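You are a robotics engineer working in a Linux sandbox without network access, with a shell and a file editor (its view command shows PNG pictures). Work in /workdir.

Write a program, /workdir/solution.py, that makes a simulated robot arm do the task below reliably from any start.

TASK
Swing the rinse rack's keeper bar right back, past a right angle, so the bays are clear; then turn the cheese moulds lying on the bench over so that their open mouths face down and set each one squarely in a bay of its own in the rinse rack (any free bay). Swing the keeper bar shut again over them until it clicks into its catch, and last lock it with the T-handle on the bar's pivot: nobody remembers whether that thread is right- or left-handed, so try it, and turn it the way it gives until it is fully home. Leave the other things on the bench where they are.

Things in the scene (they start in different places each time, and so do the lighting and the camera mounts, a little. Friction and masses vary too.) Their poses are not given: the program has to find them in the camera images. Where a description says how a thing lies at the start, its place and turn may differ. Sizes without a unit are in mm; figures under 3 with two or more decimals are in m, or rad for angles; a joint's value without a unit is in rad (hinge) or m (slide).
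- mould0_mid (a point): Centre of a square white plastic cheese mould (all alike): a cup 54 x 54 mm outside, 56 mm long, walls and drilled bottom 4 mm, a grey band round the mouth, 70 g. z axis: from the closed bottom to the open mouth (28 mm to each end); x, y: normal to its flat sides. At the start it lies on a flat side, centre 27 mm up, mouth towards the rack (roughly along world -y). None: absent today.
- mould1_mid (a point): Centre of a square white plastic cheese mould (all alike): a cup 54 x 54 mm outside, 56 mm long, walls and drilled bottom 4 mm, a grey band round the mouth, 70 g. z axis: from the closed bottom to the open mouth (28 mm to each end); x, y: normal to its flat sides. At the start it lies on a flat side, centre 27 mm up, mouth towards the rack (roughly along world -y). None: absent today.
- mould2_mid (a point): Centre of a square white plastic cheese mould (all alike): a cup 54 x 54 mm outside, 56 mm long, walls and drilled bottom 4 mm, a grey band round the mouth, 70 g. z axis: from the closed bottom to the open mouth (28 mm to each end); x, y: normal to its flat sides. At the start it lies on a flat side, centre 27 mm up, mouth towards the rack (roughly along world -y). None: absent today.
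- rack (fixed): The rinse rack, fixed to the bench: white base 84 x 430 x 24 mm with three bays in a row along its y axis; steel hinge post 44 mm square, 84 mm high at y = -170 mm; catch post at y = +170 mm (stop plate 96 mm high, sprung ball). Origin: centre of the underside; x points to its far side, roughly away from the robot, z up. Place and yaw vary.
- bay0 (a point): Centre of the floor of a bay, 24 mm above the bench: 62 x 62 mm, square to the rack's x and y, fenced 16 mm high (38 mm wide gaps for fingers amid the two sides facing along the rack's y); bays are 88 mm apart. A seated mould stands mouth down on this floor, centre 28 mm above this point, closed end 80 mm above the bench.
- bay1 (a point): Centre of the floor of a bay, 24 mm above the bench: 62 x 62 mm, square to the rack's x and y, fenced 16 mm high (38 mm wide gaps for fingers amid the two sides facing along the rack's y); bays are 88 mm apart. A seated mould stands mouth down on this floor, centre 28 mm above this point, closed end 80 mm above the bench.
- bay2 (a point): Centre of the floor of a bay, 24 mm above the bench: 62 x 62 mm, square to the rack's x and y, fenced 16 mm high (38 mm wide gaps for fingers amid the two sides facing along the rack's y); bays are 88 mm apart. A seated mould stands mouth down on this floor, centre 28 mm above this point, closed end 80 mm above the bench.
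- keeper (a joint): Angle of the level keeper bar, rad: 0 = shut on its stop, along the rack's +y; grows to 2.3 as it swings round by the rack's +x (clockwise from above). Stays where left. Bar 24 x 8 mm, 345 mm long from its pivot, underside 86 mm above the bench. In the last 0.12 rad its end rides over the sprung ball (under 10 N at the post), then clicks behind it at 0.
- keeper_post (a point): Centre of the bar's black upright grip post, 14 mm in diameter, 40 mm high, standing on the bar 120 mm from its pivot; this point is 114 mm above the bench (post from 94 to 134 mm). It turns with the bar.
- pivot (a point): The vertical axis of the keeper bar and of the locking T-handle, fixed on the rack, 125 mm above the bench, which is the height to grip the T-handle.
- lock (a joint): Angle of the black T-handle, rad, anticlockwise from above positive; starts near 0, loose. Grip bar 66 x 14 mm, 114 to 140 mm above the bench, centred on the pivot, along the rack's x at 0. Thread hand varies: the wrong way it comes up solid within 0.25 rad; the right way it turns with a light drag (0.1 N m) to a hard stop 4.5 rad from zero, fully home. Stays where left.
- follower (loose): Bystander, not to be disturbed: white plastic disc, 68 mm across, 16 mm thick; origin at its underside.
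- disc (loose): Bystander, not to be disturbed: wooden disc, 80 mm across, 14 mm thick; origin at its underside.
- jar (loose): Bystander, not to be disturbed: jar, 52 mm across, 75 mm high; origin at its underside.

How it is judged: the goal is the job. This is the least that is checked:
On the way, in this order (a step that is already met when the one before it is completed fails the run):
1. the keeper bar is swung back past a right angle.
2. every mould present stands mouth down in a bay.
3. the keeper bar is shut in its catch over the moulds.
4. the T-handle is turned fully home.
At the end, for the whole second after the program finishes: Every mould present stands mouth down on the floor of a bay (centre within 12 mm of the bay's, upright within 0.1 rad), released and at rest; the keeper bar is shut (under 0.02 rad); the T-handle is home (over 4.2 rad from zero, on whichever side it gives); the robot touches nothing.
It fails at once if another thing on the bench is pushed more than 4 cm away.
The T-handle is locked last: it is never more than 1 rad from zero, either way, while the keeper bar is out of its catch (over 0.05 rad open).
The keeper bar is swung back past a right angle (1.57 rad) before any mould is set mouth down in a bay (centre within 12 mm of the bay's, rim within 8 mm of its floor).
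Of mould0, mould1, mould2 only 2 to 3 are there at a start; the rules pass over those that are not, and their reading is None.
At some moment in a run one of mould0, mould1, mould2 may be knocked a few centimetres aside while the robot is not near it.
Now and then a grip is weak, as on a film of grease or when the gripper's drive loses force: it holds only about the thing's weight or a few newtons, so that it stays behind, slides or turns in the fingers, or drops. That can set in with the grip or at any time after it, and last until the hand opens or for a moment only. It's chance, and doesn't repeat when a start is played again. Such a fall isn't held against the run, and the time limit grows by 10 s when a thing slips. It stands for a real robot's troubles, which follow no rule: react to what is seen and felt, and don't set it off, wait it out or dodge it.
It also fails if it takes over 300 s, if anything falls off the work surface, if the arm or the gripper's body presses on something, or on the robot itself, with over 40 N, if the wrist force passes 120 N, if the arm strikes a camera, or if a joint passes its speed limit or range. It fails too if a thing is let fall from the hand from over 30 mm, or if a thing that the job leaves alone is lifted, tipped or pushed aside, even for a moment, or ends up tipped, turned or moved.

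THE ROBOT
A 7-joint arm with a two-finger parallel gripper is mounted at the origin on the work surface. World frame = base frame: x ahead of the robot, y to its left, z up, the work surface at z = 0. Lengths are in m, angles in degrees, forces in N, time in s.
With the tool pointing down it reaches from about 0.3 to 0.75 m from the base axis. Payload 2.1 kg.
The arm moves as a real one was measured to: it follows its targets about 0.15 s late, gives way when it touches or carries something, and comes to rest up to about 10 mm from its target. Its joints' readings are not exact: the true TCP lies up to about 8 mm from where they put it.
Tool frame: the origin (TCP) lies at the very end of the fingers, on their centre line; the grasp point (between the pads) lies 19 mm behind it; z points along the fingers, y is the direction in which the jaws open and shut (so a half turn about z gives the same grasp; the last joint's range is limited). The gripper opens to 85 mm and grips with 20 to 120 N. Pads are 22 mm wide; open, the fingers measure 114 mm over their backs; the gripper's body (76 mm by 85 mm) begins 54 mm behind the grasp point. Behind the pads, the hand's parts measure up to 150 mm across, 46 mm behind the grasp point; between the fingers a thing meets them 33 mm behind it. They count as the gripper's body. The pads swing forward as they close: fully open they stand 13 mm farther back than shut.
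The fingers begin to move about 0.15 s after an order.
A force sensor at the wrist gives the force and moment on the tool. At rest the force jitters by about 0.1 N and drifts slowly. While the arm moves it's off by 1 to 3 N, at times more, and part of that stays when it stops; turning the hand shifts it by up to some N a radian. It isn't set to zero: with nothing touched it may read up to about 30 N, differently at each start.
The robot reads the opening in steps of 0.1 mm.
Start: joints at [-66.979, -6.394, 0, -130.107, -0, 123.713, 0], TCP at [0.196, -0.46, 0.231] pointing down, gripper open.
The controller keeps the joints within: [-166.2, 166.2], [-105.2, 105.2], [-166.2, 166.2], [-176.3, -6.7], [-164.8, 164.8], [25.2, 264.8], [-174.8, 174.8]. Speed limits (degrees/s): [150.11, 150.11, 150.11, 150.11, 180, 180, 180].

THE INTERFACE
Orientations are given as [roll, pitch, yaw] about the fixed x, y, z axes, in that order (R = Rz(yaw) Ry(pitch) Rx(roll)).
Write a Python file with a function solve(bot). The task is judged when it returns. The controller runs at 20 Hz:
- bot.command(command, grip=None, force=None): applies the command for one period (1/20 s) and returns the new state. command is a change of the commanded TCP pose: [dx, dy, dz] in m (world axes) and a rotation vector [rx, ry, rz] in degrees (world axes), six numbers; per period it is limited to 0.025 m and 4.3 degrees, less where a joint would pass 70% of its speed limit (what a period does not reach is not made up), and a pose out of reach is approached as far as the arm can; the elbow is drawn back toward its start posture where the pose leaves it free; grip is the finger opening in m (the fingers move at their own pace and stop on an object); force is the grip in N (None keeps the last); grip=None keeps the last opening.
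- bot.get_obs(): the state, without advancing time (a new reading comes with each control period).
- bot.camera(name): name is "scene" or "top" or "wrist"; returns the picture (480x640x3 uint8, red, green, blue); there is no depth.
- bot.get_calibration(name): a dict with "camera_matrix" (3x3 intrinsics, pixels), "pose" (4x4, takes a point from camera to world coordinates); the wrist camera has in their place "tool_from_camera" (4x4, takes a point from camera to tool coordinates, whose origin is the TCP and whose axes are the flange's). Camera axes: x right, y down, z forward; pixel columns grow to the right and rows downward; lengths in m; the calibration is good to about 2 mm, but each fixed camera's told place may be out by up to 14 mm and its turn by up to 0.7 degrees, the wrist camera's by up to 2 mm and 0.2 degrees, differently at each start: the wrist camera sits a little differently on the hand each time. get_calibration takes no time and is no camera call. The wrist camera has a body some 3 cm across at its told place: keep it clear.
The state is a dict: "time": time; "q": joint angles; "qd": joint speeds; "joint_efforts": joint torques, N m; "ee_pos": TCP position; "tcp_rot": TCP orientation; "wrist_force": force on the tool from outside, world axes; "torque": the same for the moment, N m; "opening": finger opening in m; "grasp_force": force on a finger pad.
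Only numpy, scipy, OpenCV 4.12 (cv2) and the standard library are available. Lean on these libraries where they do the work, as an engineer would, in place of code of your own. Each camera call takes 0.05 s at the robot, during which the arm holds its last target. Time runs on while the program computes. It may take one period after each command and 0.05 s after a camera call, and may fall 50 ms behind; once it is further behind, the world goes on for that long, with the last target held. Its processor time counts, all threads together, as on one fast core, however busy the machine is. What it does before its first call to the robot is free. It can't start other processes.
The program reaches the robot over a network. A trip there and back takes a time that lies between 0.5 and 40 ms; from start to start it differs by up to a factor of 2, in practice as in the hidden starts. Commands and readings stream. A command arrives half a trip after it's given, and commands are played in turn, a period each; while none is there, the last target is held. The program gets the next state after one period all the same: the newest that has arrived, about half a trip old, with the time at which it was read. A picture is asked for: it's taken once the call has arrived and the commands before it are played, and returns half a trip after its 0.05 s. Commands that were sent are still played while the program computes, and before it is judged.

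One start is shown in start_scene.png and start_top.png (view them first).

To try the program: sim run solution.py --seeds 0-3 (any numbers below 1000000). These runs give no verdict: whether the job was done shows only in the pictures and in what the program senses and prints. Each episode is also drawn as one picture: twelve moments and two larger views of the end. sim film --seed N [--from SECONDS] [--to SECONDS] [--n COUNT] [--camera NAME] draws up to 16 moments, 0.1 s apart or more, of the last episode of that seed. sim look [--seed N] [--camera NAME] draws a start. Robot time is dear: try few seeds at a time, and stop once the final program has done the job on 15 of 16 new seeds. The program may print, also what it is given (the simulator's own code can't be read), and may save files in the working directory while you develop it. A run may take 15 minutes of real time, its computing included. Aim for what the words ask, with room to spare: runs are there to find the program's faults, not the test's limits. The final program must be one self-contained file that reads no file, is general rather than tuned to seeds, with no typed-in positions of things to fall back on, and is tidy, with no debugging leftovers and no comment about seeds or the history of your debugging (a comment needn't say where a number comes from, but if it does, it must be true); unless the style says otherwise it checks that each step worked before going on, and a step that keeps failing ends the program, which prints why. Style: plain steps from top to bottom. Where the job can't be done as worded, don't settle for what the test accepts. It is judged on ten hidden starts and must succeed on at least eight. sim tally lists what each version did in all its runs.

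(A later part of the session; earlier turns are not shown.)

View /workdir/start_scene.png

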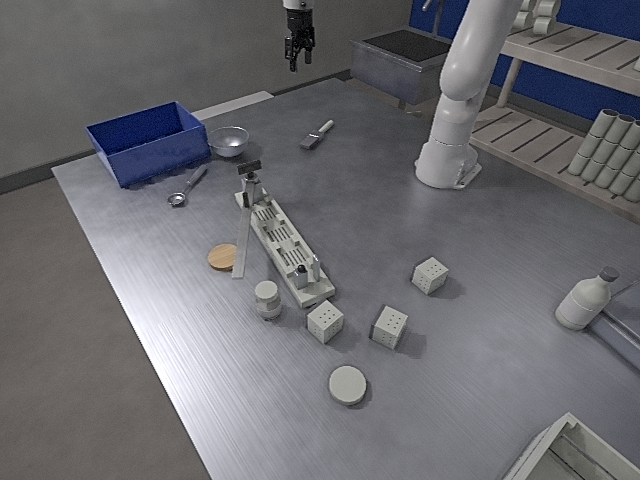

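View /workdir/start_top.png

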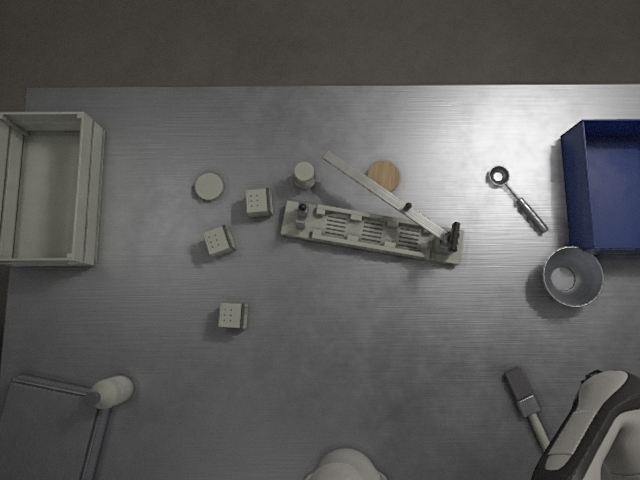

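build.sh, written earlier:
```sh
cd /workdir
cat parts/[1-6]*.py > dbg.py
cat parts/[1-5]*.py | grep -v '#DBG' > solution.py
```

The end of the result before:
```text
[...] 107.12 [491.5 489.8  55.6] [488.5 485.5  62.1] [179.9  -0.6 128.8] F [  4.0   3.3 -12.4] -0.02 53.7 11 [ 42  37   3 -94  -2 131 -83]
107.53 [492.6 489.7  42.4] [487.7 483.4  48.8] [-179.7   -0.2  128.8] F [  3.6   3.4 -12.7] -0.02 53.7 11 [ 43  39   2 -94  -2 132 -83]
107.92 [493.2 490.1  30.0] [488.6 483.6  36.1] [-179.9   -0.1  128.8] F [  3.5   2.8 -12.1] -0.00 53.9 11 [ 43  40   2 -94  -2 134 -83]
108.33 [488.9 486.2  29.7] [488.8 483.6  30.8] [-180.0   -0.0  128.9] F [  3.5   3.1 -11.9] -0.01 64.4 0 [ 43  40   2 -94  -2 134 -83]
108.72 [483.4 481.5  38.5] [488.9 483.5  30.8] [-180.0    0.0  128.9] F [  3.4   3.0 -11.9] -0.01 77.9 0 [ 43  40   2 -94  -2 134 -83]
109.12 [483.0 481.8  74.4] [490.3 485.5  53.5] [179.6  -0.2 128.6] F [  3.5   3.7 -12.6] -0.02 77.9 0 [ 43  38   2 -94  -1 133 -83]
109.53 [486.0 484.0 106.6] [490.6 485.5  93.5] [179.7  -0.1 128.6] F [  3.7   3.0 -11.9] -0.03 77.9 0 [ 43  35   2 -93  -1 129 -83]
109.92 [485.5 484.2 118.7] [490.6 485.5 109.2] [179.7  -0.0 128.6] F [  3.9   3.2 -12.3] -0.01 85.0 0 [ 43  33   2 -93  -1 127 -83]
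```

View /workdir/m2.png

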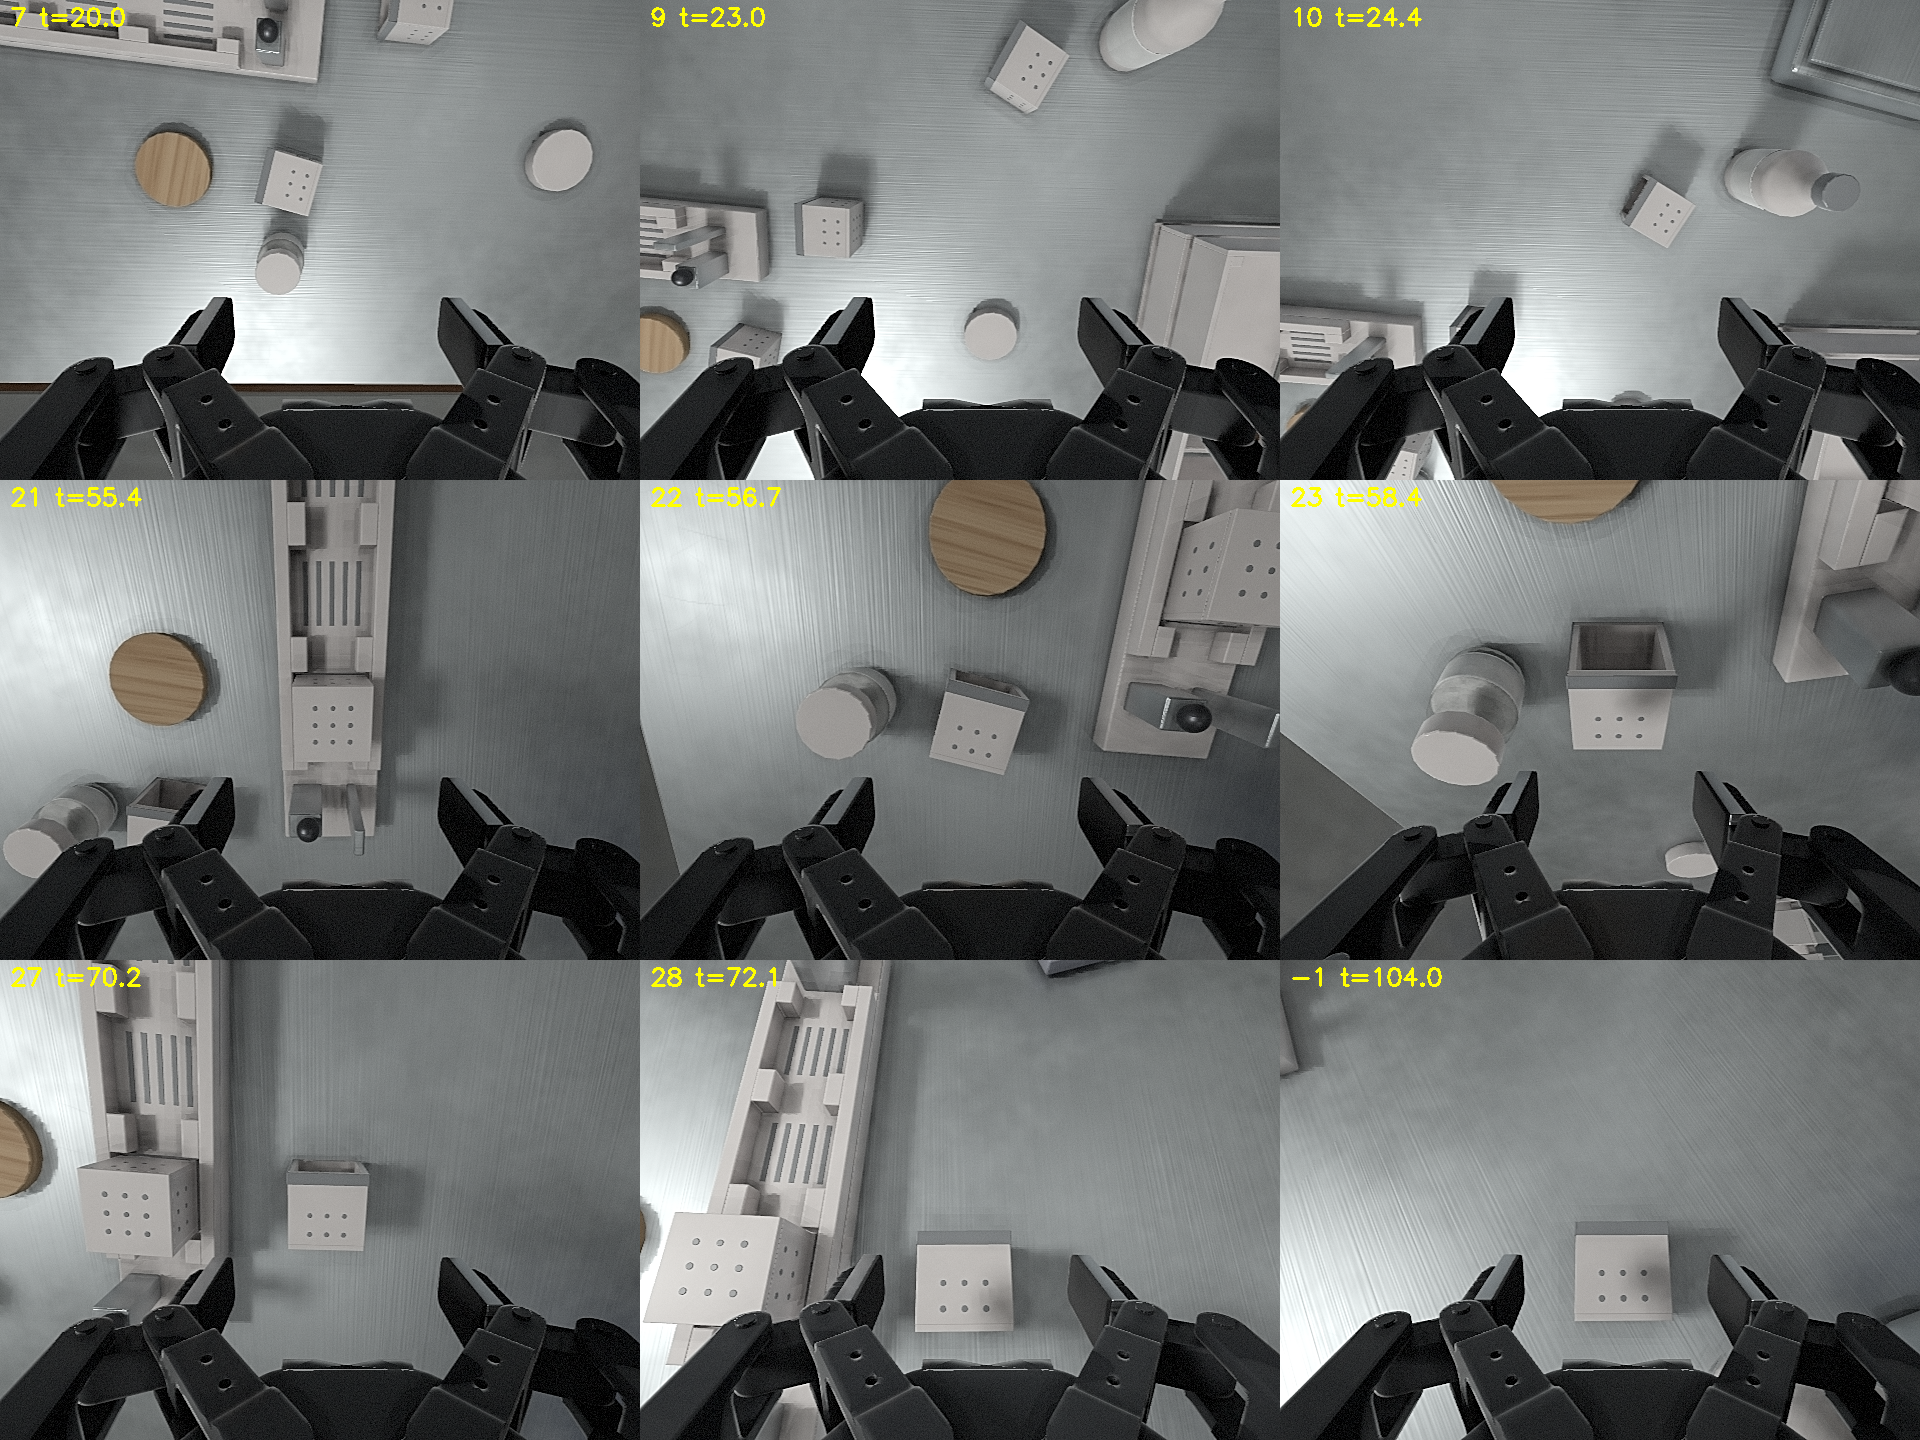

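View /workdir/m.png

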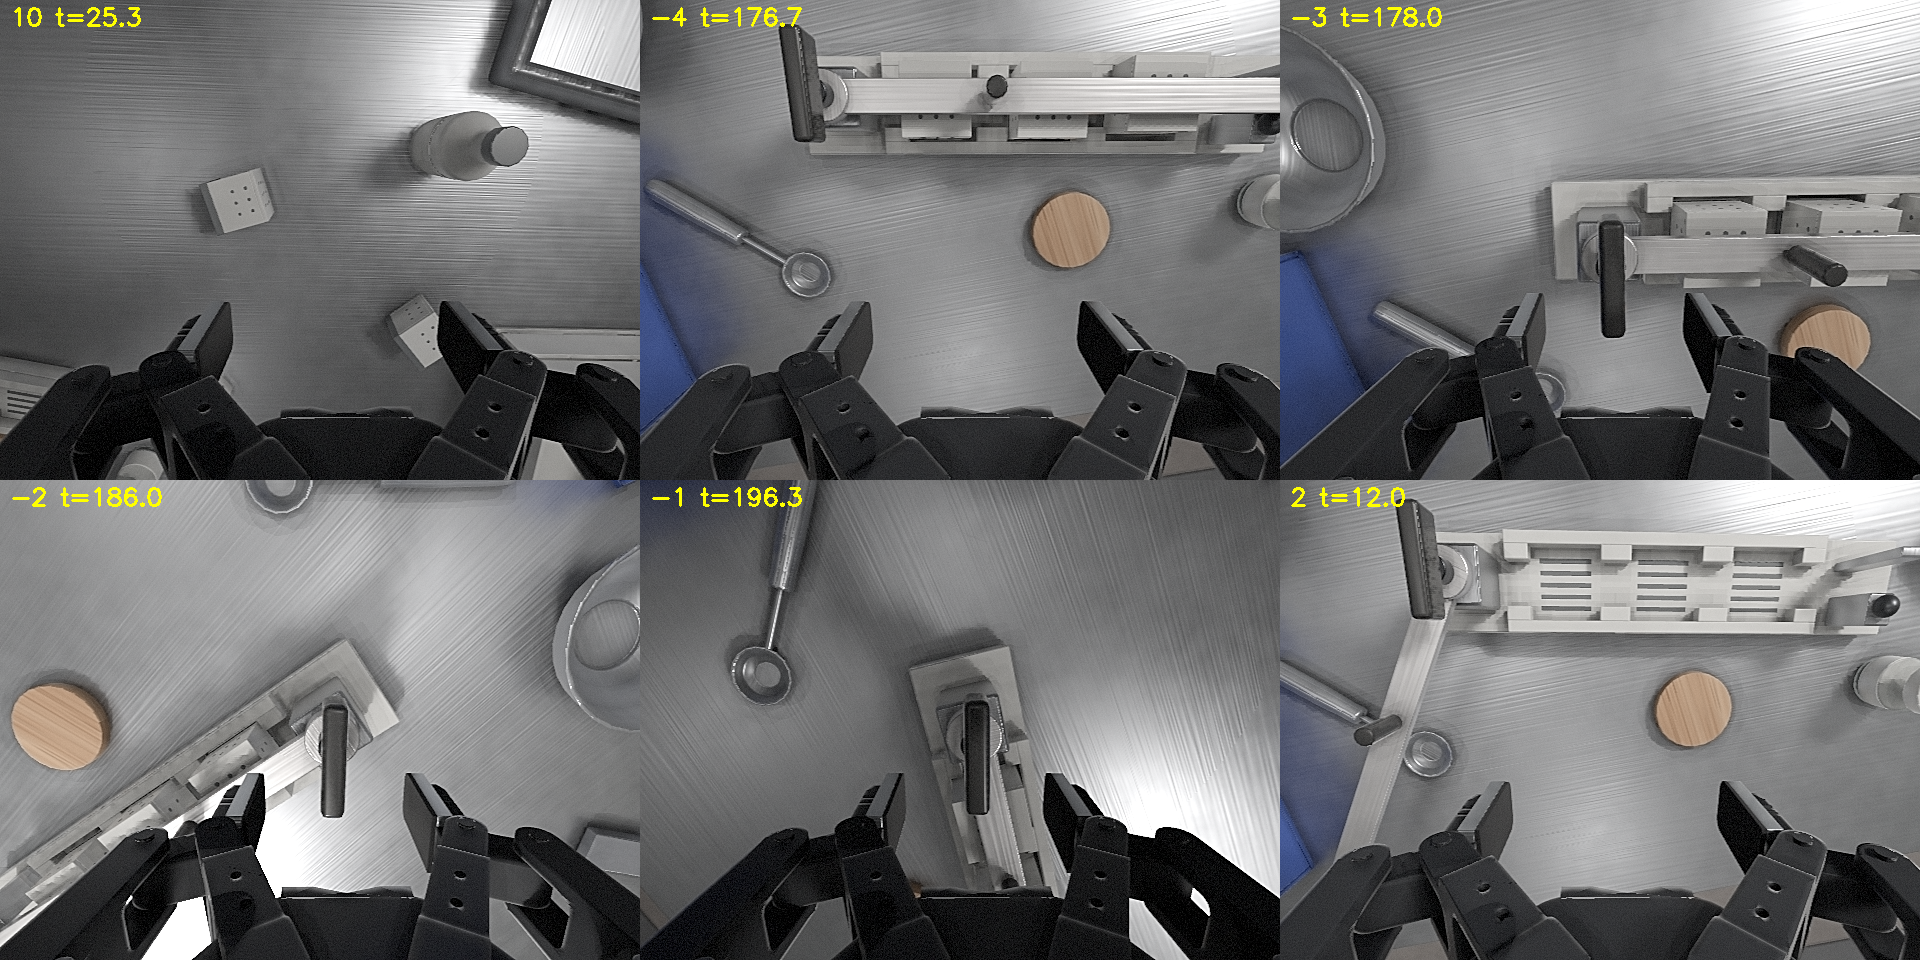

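```bash
cd /workdir; cat > t4.py <<'E'
from t2 import *
import dbg
out=[]
for f,idx in (('d/run_5031.pkl',(32,41,49,50,55)),('d/run_4231.pkl',(29,))):
    V=views(f);shots=pickle.load(open(f,'rb'))[1]
    for i in idx:
        v=V[i];im=shots[i][1][...,::-1].copy();d=find_dots(v);G=find_hole_grids(d)
        for p in d: cv2.circle(im,tuple(np.int32(p+.5)),7,(0,255,0))
        print(i,len(d),len(G))
        for px in G[:3]:
            fits=[fit_edges(v,g,MOULD_EDGES,FREE,(5,3)) for g in mould_guesses(v,px)]
            if not fits: print('nofit');continue
            T,s=fit_edges(v,max(fits,key=lambda f:f[1])[0],MOULD_EDGES,FREE,(3,2,2));print('  ',np.array([f[1] for f in fits]),s,T[:3,3],T[:3,2],(inv(v.tool)@T)[:3,3])
            pts,n,o,c=match_edges(v,T,MOULD_EDGES,2)
            for u,a,b in zip(v.project(pts),o,c): cv2.circle(im,tuple(np.int32(u+.5)),1,(0,0,255) if abs(a)>=.8 else (255,0,0) if b<=.025 else (0,255,255),-1)
        out.append(cv2.resize(im[130:430,150:550],(640,480)))
cv2.imwrite('m.png',np.vstack([np.hstack(out[:3]),np.hstack(out[3:])]))
E
python3 t4.py; cat > t3.py <<'E'
from t2 import *
def ringmap(view,h,r,xs,ys):
    points = np.stack(np.broadcast_arrays(xs[:, None], ys, h), -1)
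    a=np.arange(32)*np.pi/16;rad=np.c_[np.cos(a),np.sin(a),0*a]
    p=points.reshape(-1,1,3)
    g=abs(view.sample(view.project(p+rad*(r+.001)))-view.sample(view.project(p+rad*(r-.001))))
    return np.minimum(g,.15).mean(1)
for f,i,c in (('d/run_5031.pkl',10,(.272,.468)),('d/run_4231.pkl',10,(.29,.5)),('d/run_1028.pkl',6,(.3,.46))):
    v=views(f)[i];xs=c[0]+np.arange(-.03,.03,.001);ys=c[1]+np.arange(-.03,.03,.001)
    s,r,k=max((m.max(),r,m.argmax()) for r in np.arange(.01,.016,.0005) for m in [ringmap(v,.19,r,xs,ys)])
    x,y=xs[k//len(ys)],ys[k%len(ys)];print(s,r,x,y)
    im=pickle.load(open(f,'rb'))[1][i][1][...,::-1].copy();im=cv2.resize(im,None,fx=3,fy=3,interpolation=cv2.INTER_CUBIC)
    a=np.arange(32)*np.pi/16;rad=np.c_[np.cos(a),np.sin(a),0*a]
    for h,rr in ((.19,r),(.125,.032),(.005,.032)):
        for u in v.project(np.array([x,y,h])+rad*rr): cv2.circle(im,tuple(np.int32(u*3+1)),2,(0,0,255),-1)
    cv2.imwrite('b_%s.png'%f[6:10],im[280:780,1150:1800])
cv2.imwrite('m2.png',np.hstack([cv2.imread('b_%s.png'%n) for n in (5031,4231,1028)]))
E
python3 t3.py
```

View /workdir/m.png

View /workdir/m2.png

```text
32 26 1
   [0.661 0.652 0.538 0.667 0.358 0.352 0.456 0.347 0.295 0.309 0.358 0.427 0.259 0.261 0.409 0.239] 0.6699029126213593 [0.49  0.483 0.037] [ 0.632 -0.775  0.028] [ 0.012 -0.008  0.103]
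41 20 1
   [0.696 0.696 0.457 0.212 0.358 0.415 0.439 0.172 0.494 0.294 0.421 0.202 0.486 0.231 0.476 0.19 ] 0.7043478260869566 [0.488 0.487 0.063] [ 0.627 -0.779  0.016] [-0.    -0.     0.001]
49 34 5
   [0.677 0.661 0.677 0.677 0.795 0.819 0.807 0.819 0.212 0.225 0.289 0.212 0.222 0.256 0.241 0.258] 0.8072289156626506 [0.471 0.129 0.059] [ 0.027 -1.     0.013] [ 0.002 -0.     0.001]
   [0.184 0.144 0.153 0.059 0.134 0.142 0.124 0.104] 0.23275862068965517 [0.554 0.017 0.106] [-0.216 -0.706  0.675] [-0.118  0.08   0.025]
nofit
50 36 15
   [0.194 0.056 0.12  0.125 0.151 0.1   0.167 0.126 0.216 0.1   0.229 0.126 0.131 0.125 0.25  0.14 ] 0.25 [ 0.567 -0.125  0.196] [-0.832  0.354 -0.427] [-0.021 -0.019 -0.008]
   [0.229 0.089 0.147 0.116 0.182 0.144 0.2   0.154 0.165 0.111 0.227 0.167] 0.25882352941176473 [ 0.573 -0.151  0.17 ] [-0.977  0.186  0.107] [-0.047 -0.012  0.017]
   [0.449 0.418 0.522 0.25  0.456 0.424 0.318 0.178 0.562 0.545 0.256 0.147 0.83  0.835 0.302 0.207] 0.8238636363636364 [ 0.599 -0.027  0.058] [ 0.01  -0.018 -1.   ] [0.077 0.014 0.13 ]
55 38 15
   [0.234 0.236 0.153 0.197] 0.27049180327868855 [ 0.547 -0.019  0.143] [-0.219 -0.976  0.017] [-0.104  0.077 -0.002]
   [0.218 0.107 0.246 0.152] 0.24166666666666667 [0.58  0.002 0.137] [ 0.833 -0.137  0.536] [-0.083  0.11   0.004]
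   [0.306 0.269 0.325 0.185 0.336 0.2   0.367 0.241 0.775 0.787 0.366 0.223 0.33  0.443 0.261 0.161] 0.7810650887573964 [ 0.598 -0.025  0.06 ] [ 0.013 -0.009 -1.   ] [-0.111  0.128  0.081]
29 26 0
0.15 0.012000000000000002 0.272 0.4710000000000001
0.118138805 0.012500000000000002 0.30100000000000005 0.509
0.098903835 0.012000000000000002 0.30000000000000004 0.4570000000000001
```

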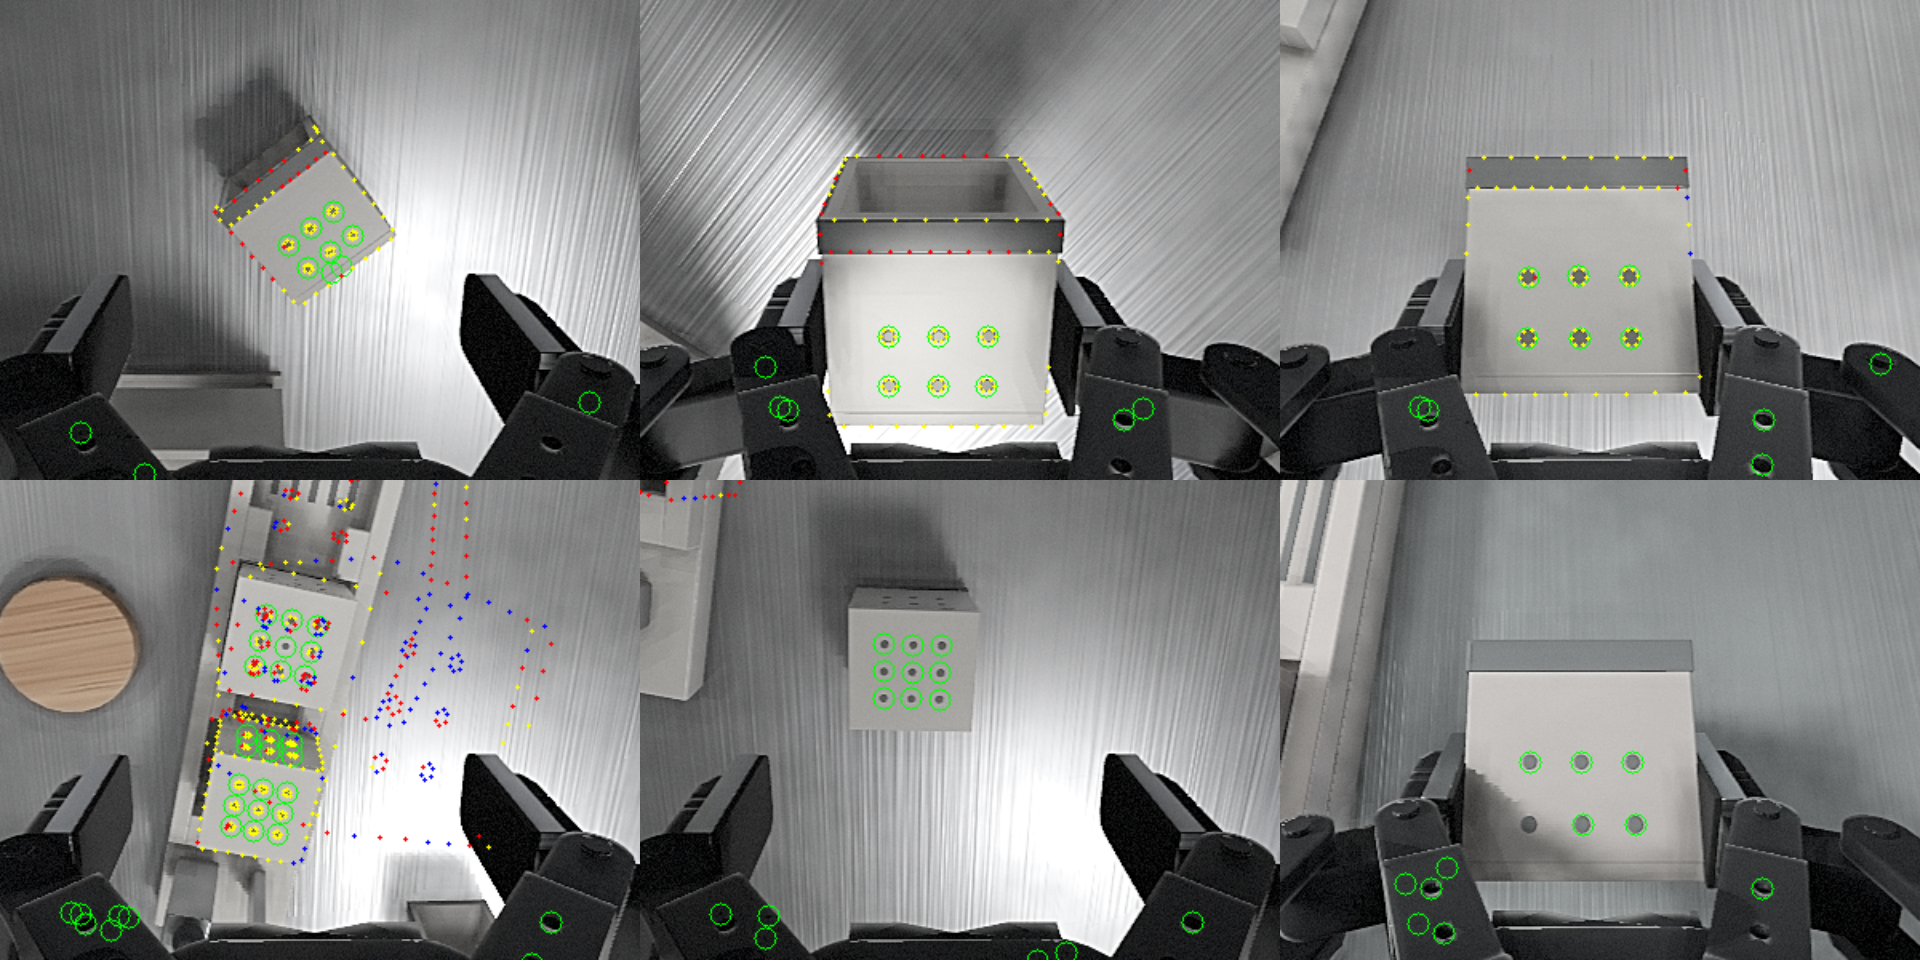

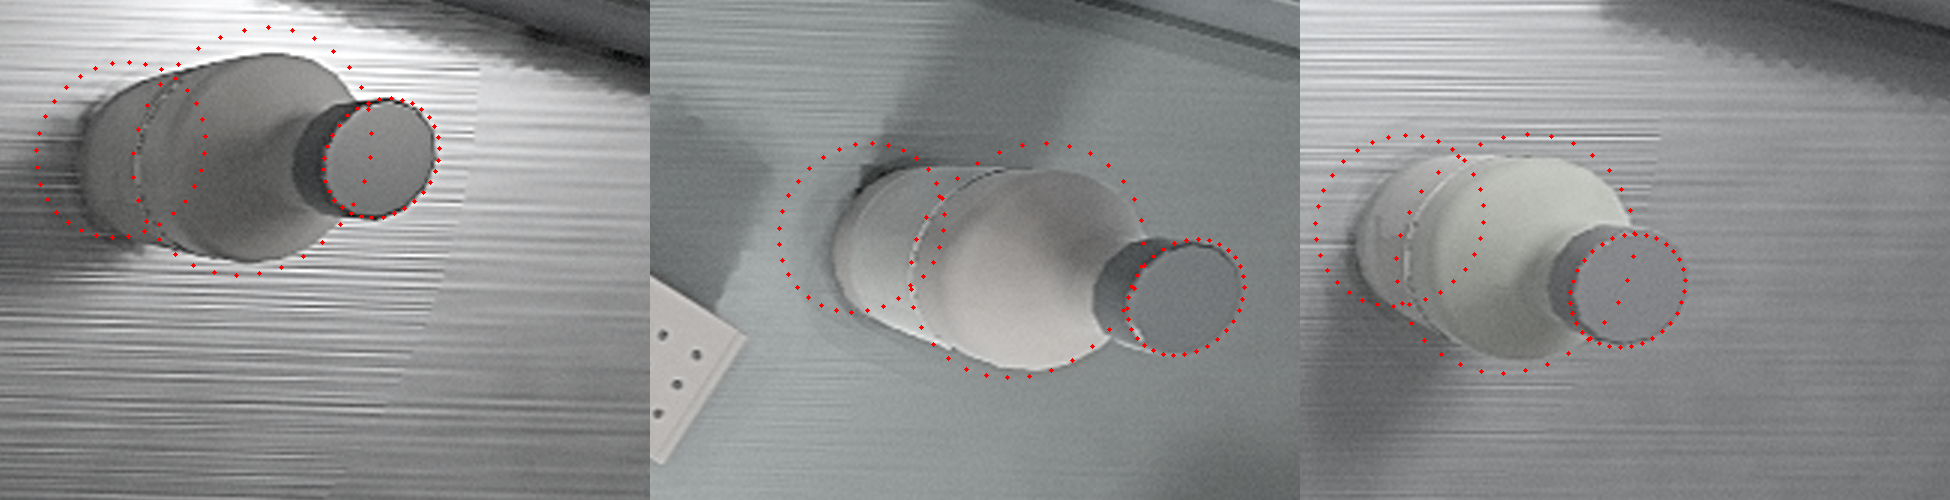

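```bash
cd /workdir; python3 - <<'E'
s=open('parts/2_vision.py').read()
def rep(a,b):
    global s
    assert a in s,a
    s=s.replace(a,b)
def cut(a,b,new=''):
    global s
    i=s.index(a);j=s.index(b,i);s=s[:i]+new+s[j:]
cut("SIDE_EDGES =","MOULD_POINTS",'''BAND = 0.0005                # the grey band stands this much proud of the sides
SIDE_EDGES = np.vstack([*(edge((x, -0.028, 0), (x, 0.02, 0), Z, 0, 8) for x in (-0.027, 0.027)),
                        edge((-0.027, -0.028, 0), (0.027, -0.028, 0), Z, 0, 8),
                        edge((-0.027, 0.02, BAND), (0.027, 0.02, BAND), Z, 1, 12),
                        edge((-0.027, 0.028, BAND), (0.027, 0.028, BAND), Z, 0, 8), *map(hole, SIDE_HOLES)])
BOTTOM_EDGES = np.vstack([rectangle(np.zeros(3), 0.027, 0.027, 0, (8, 8)), *map(hole, BOTTOM_HOLES)])
''')
rep('''placed(BOTTOM_FACE, np.vstack([END_EDGES, *map(hole, BOTTOM_HOLES)])),
                         placed(frame(Z * 0.028), END_EDGES)])''','''placed(BOTTOM_FACE, BOTTOM_EDGES), rectangle(Z * 0.028, 0.027 + BAND, 0.027 + BAND, 0, (8, 8))])''')
rep('''    return T, 0.0 if found is None else np.sum((abs(found[2]) < 0.8) & (found[3] > 0.025)) / (len(found[2]) + 10)''',
'''    if found is None:
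        return T, 0.0
    _, _, offset, contrast = found
    tolerance = np.clip(0.0006 * view.K[0, 0] / distance(T, view.camera), 0.8, 1.5)
    return T, np.sum((abs(offset) < tolerance) & (contrast > 0.025)) / (len(offset) + 10)''')
cut("POST_BODY =","FREE =",'''POST_TOP = grid(np.linspace(-0.004, 0.004, 5), POST_RADIUS + np.linspace(-0.004, 0.004, 5), (0.133,))
HANDLE_TOP = grid(np.linspace(-0.029, 0.029, 12), (-0.004, 0, 0.004), (0.138,))

''')
s=s.replace("POST_BODY","POST_TOP").replace("HANDLE_BODY","HANDLE_TOP").replace("len(body) * 2 // 3","len(body) // 2")
s=s[:s.index("def find_round_top")]+'''def find_round(views, rings, y_range):
    """Where the pictures best agree on an upright round thing, given as level rings (height, radius)."""
    xs, ys = np.arange(0.1, 0.85, 0.002), np.arange(*y_range, 0.002)
    z = np.arange(-20, 21)[:, None] * 1j + np.arange(-20, 21)
    votes, looks = 0, 0
    for view, (height, radius) in itertools.product(views, rings):
        image, seen = view.plan_view(np.stack(np.broadcast_arrays(xs[:, None], ys, height), -1))
        gradient = cv2.Sobel(image, -1, 1, 0) + 1j * cv2.Sobel(image, -1, 0, 1)
        direction = seen * gradient ** 2 / (abs(gradient) ** 2 + 0.2 ** 2)
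        ring = np.exp(-(abs(z) - radius / 0.002) ** 2 + 2j * np.angle(z))
        ring = np.complex64(ring / abs(ring).sum())
        votes += cv2.filter2D(direction.real, -1, ring.real) + cv2.filter2D(direction.imag, -1, ring.imag)
        looks += cv2.filter2D(np.float32(seen), -1, abs(ring))
    _, score, _, (column, row) = cv2.minMaxLoc(votes / (looks + 0.5 * len(rings)))
    print("   round", xs[row], ys[column], score, (votes / (looks + 0.5 * len(rings)))[np.hypot(xs[:, None] - xs[row], ys - ys[column]) > .025].max())  #DBG
    return xs[row], ys[column], score


'''
open('parts/2_vision.py','w').write(s)
E
sh build.sh; cat > t3.py <<'E'
from t2 import *
from scipy.optimize import differential_evolution as de
a=np.arange(48)*np.pi/24;rad=np.c_[np.cos(a),np.sin(a),0*a]
def sc(v,x,y,h,r):
    p=np.array([x,y,h]);return np.minimum(abs(v.sample(v.project(p+rad*(r+.001))[None])-v.sample(v.project(p+rad*(r-.001))[None])),.15).mean()
for f,i,c,b in (('d/run_5031.pkl',10,(.272,.468),.005),('d/run_4231.pkl',10,(.3,.51),.004),('d/run_1028.pkl',6,(.3,.46),.003)):
    V=views(f);v=V[i]
    r=de(lambda p:-(sc(v,p[0],p[1],b+p[2],p[3])+sc(v,p[0],p[1],b+p[4],p[5])+sc(v,p[0],p[1],b,p[5])),[(c[0]-.01,c[0]+.01),(c[1]-.01,c[1]+.025),(.15,.2),(.011,.015),(.08,.13),(.025,.033)],seed=0,popsize=30,tol=1e-3);print(r.x,r.fun)
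    S=V[i-4:i+2] if i==10 else V[3:9]
    import time;t=time.time()
    find_round(S,[(b+.17,.013),(b+.158,.013),(b+.1,.029),(b,.029)],(.33,.65));print(time.time()-t)
    find_round(S,[(b+.075,.023),(b,.026)],(-.15,.45));find_round(S,[(b+.075,.023)],(-.15,.45))
    rack=refine_rack(V[1],find_rack(V[0]),.032,LEVEL)
    for k in {'5031':(1,2,-4),'4231':(1,2),'1028':(1,2,-4,-3,-2,-1)}[f[6:10]]: find_keeper(V[k],rack)
    if '5031' in f:
        for k,e in ((-3,0),(-2,2.5),(-1,4.5)): print(find_handle(V[k],rack@frame(Y*PIVOT_Y),e))
E
python3 t3.py; cat > t5.py <<'E'
from t2 import *
import glob
good=[];bad=[]
for f in sys.argv[1:]:
  for i,v in enumerate(views(f)[1:],1):
    best=[]
    for px in find_hole_grids(find_dots(v))[:40]:
        fits=[fit_edges(v,fit_edges(v,g,MOULD_EDGES,FREE,(5,3))[0],MOULD_EDGES,FREE,(3,2)) for g in mould_guesses(v,px)]
        best+=fits
    best.sort(key=lambda f:-f[1]);acc=[]
    for T,s in best:
        near=[A for A in acc if distance(A,T)<.05]
        if not near and s>.5: acc.append(T);good.append((round(s,2),f[6:-4],i,T[:3,3].round(2).tolist(),round(abs(T[2,:3]).max(),2)))
        elif not near or near[0][:3,2]@T[:3,2]<.9: bad.append((round(s,2),f[6:-4],i))
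print(len(good));print(*[str(g).replace('np.float64','') for g in sorted(good)[:25]],sep='\n');print(str(sorted(bad)[-12:]).replace('np.float64',''))
E
python3 t5.py d/run_*.pkl
```

```text
[0.273 0.486 0.157 0.013 0.091 0.03 ] -0.3271401822566986
   round 0.27200000000000013 0.48000000000000015 0.29779231548309326 0.15899761
0.30187416076660156
   round 0.7220000000000005 0.10800000000000023 0.4627934992313385 0.21097206
   round 0.7220000000000005 0.10800000000000023 0.6144448518753052 0.2663554
   keeper 0.7627604 0.22000000000000003 [[0.518 0.227]
 [0.226 0.195]]
   keeper 0.7023656 2.0000000000000004 [[0.432 0.291]
 [2.007 1.983]]
   keeper 0.75244194 1.3877787807814457e-17 [[ 0.468  0.423  0.202  0.143]
 [-0.002 -0.003  0.148  0.134]]
   handle 0 [0.146 0.089 0.063 0.055 0.057 0.048 0.064 0.158 0.332 0.553 0.81  0.666 0.479 0.308 0.221 0.202 0.189 0.163 0.203 0.221]
0.04141265015691598
   handle 2.5 [0.051 0.058 0.076 0.12  0.13  0.173 0.189 0.26  0.408 0.585 0.832 0.676 0.465 0.186 0.103 0.073 0.056 0.049 0.054 0.064]
2.523966699684321
   handle 4.5 [0.212 0.189 0.209 0.215 0.208 0.219 0.228 0.252 0.388 0.533 0.765 0.577 0.356 0.23  0.172 0.167 0.128 0.207 0.203 0.195]
4.504642521862568
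[0.305 0.53  0.155 0.014 0.089 0.032] -0.267391175031662
   round 0.30600000000000016 0.5280000000000002 0.2371208369731903 0.14776552
0.2782626152038574
   round 0.7660000000000006 0.08200000000000021 0.3542337119579315 0.23866895
   round 0.7660000000000006 0.08200000000000021 0.4626229703426361 0.23834372
   keeper 0.88177127 0.9100000000000001 [[0.597 0.466]
 [0.923 0.923]]
   keeper 0.70685506 2.0000000000000004 [[0.428 0.274]
 [1.997 1.994]]
[0.303 0.47  0.161 0.014 0.102 0.029] -0.23402896523475647
   round 0.30400000000000016 0.47200000000000014 0.23086252808570862 0.15592706
0.27723193168640137
   round 0.7140000000000005 0.09800000000000023 0.4233555197715759 0.17814396
   round 0.7140000000000005 0.09800000000000023 0.5685080289840698 0.18490042
   keeper 0.62064 0.8300000000000001 [[0.503 0.495 0.078]
 [0.831 0.831 0.786]]
   keeper 0.4791596 2.0300000000000002 [[0.18  0.159 0.094]
 [2.026 2.027 0.381]]
   keeper 0.5733701 1.3877787807814457e-17 [[ 0.338  0.315  0.125  0.09 ]
 [-0.002 -0.001  0.147  0.147]]
   keeper 0.55693823 1.3877787807814457e-17 [[ 0.307  0.251  0.12   0.098]
 [-0.    -0.004  0.137  0.056]]
   keeper 0.5615073 0.04000000000000002 [[0.281 0.262 0.14 ]
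 [0.028 0.023 0.073]]
   keeper 0.5586977 1.3877787807814457e-17 [[ 0.281  0.263  0.131  0.059]
 [-0.001  0.001  0.051 -0.046]]
189
((0.5), '1028', 33, [0.53, 0.05, 0.02], (0.95))
((0.51), '4231', 33, [0.55, -0.01, 0.1], (0.99))
((0.51), '5031', 9, [0.55, 0.25, 0.04], (0.75))
((0.51), '5031', 11, [0.46, 0.43, 0.1], (0.98))
((0.53), '4231', 36, [0.54, 0.03, 0.01], (0.94))
((0.53), '5031', 31, [0.58, 0.02, 0.03], (0.72))
((0.53), '5031', 56, [0.58, 0.01, 0.02], (0.88))
((0.54), '1028', 35, [0.48, 0.01, 0.09], (0.77))
((0.55), '1028', 39, [0.58, -0.11, 0.01], (0.93))
((0.58), '5031', 56, [0.48, 0.03, 0.04], (0.87))
((0.59), '5031', 50, [0.58, 0.01, 0.03], (0.83))
((0.6), '1028', 37, [0.54, 0.02, 0.09], (1.0))
((0.6), '4231', 1, [0.69, 0.12, 0.07], (0.99))
((0.6), '5031', 37, [0.61, 0.02, 0.05], (0.8))
((0.63), '4231', 34, [0.52, -0.0, 0.06], (1.0))
((0.63), '5031', 38, [0.61, -0.05, 0.05], (0.76))
((0.64), '5031', 9, [0.62, 0.19, -0.0], (1.0))
((0.67), '4231', 25, [0.52, -0.01, 0.07], (1.0))
((0.67), '5031', 9, [0.55, 0.25, 0.16], (0.98))
((0.7), '5031', 11, [0.34, 0.26, 0.03], (1.0))
((0.72), '1028', 3, [0.62, 0.29, 0.03], (1.0))
((0.72), '1028', 27, [0.55, 0.02, 0.08], (1.0))
((0.72), '5031', 9, [0.62, 0.15, -0.08], (0.99))
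((0.73), '1028', 35, [0.56, 0.01, 0.05], (0.99))
((0.73), '5031', 52, [0.59, -0.11, 0.08], (1.0))
[((0.71), '5031', 15), ((0.71), '5031', 15), ((0.71), '5031', 15), ((0.71), '5031', 23), ((0.71), '5031', 23), ((0.71), '5031', 23), ((0.71), '5031', 23), ((0.71), '5031', 54), ((0.71), '5031', 54), ((0.71), '5031', 54), ((0.72), '5031', 9), ((0.73), '1028', 5)]
```

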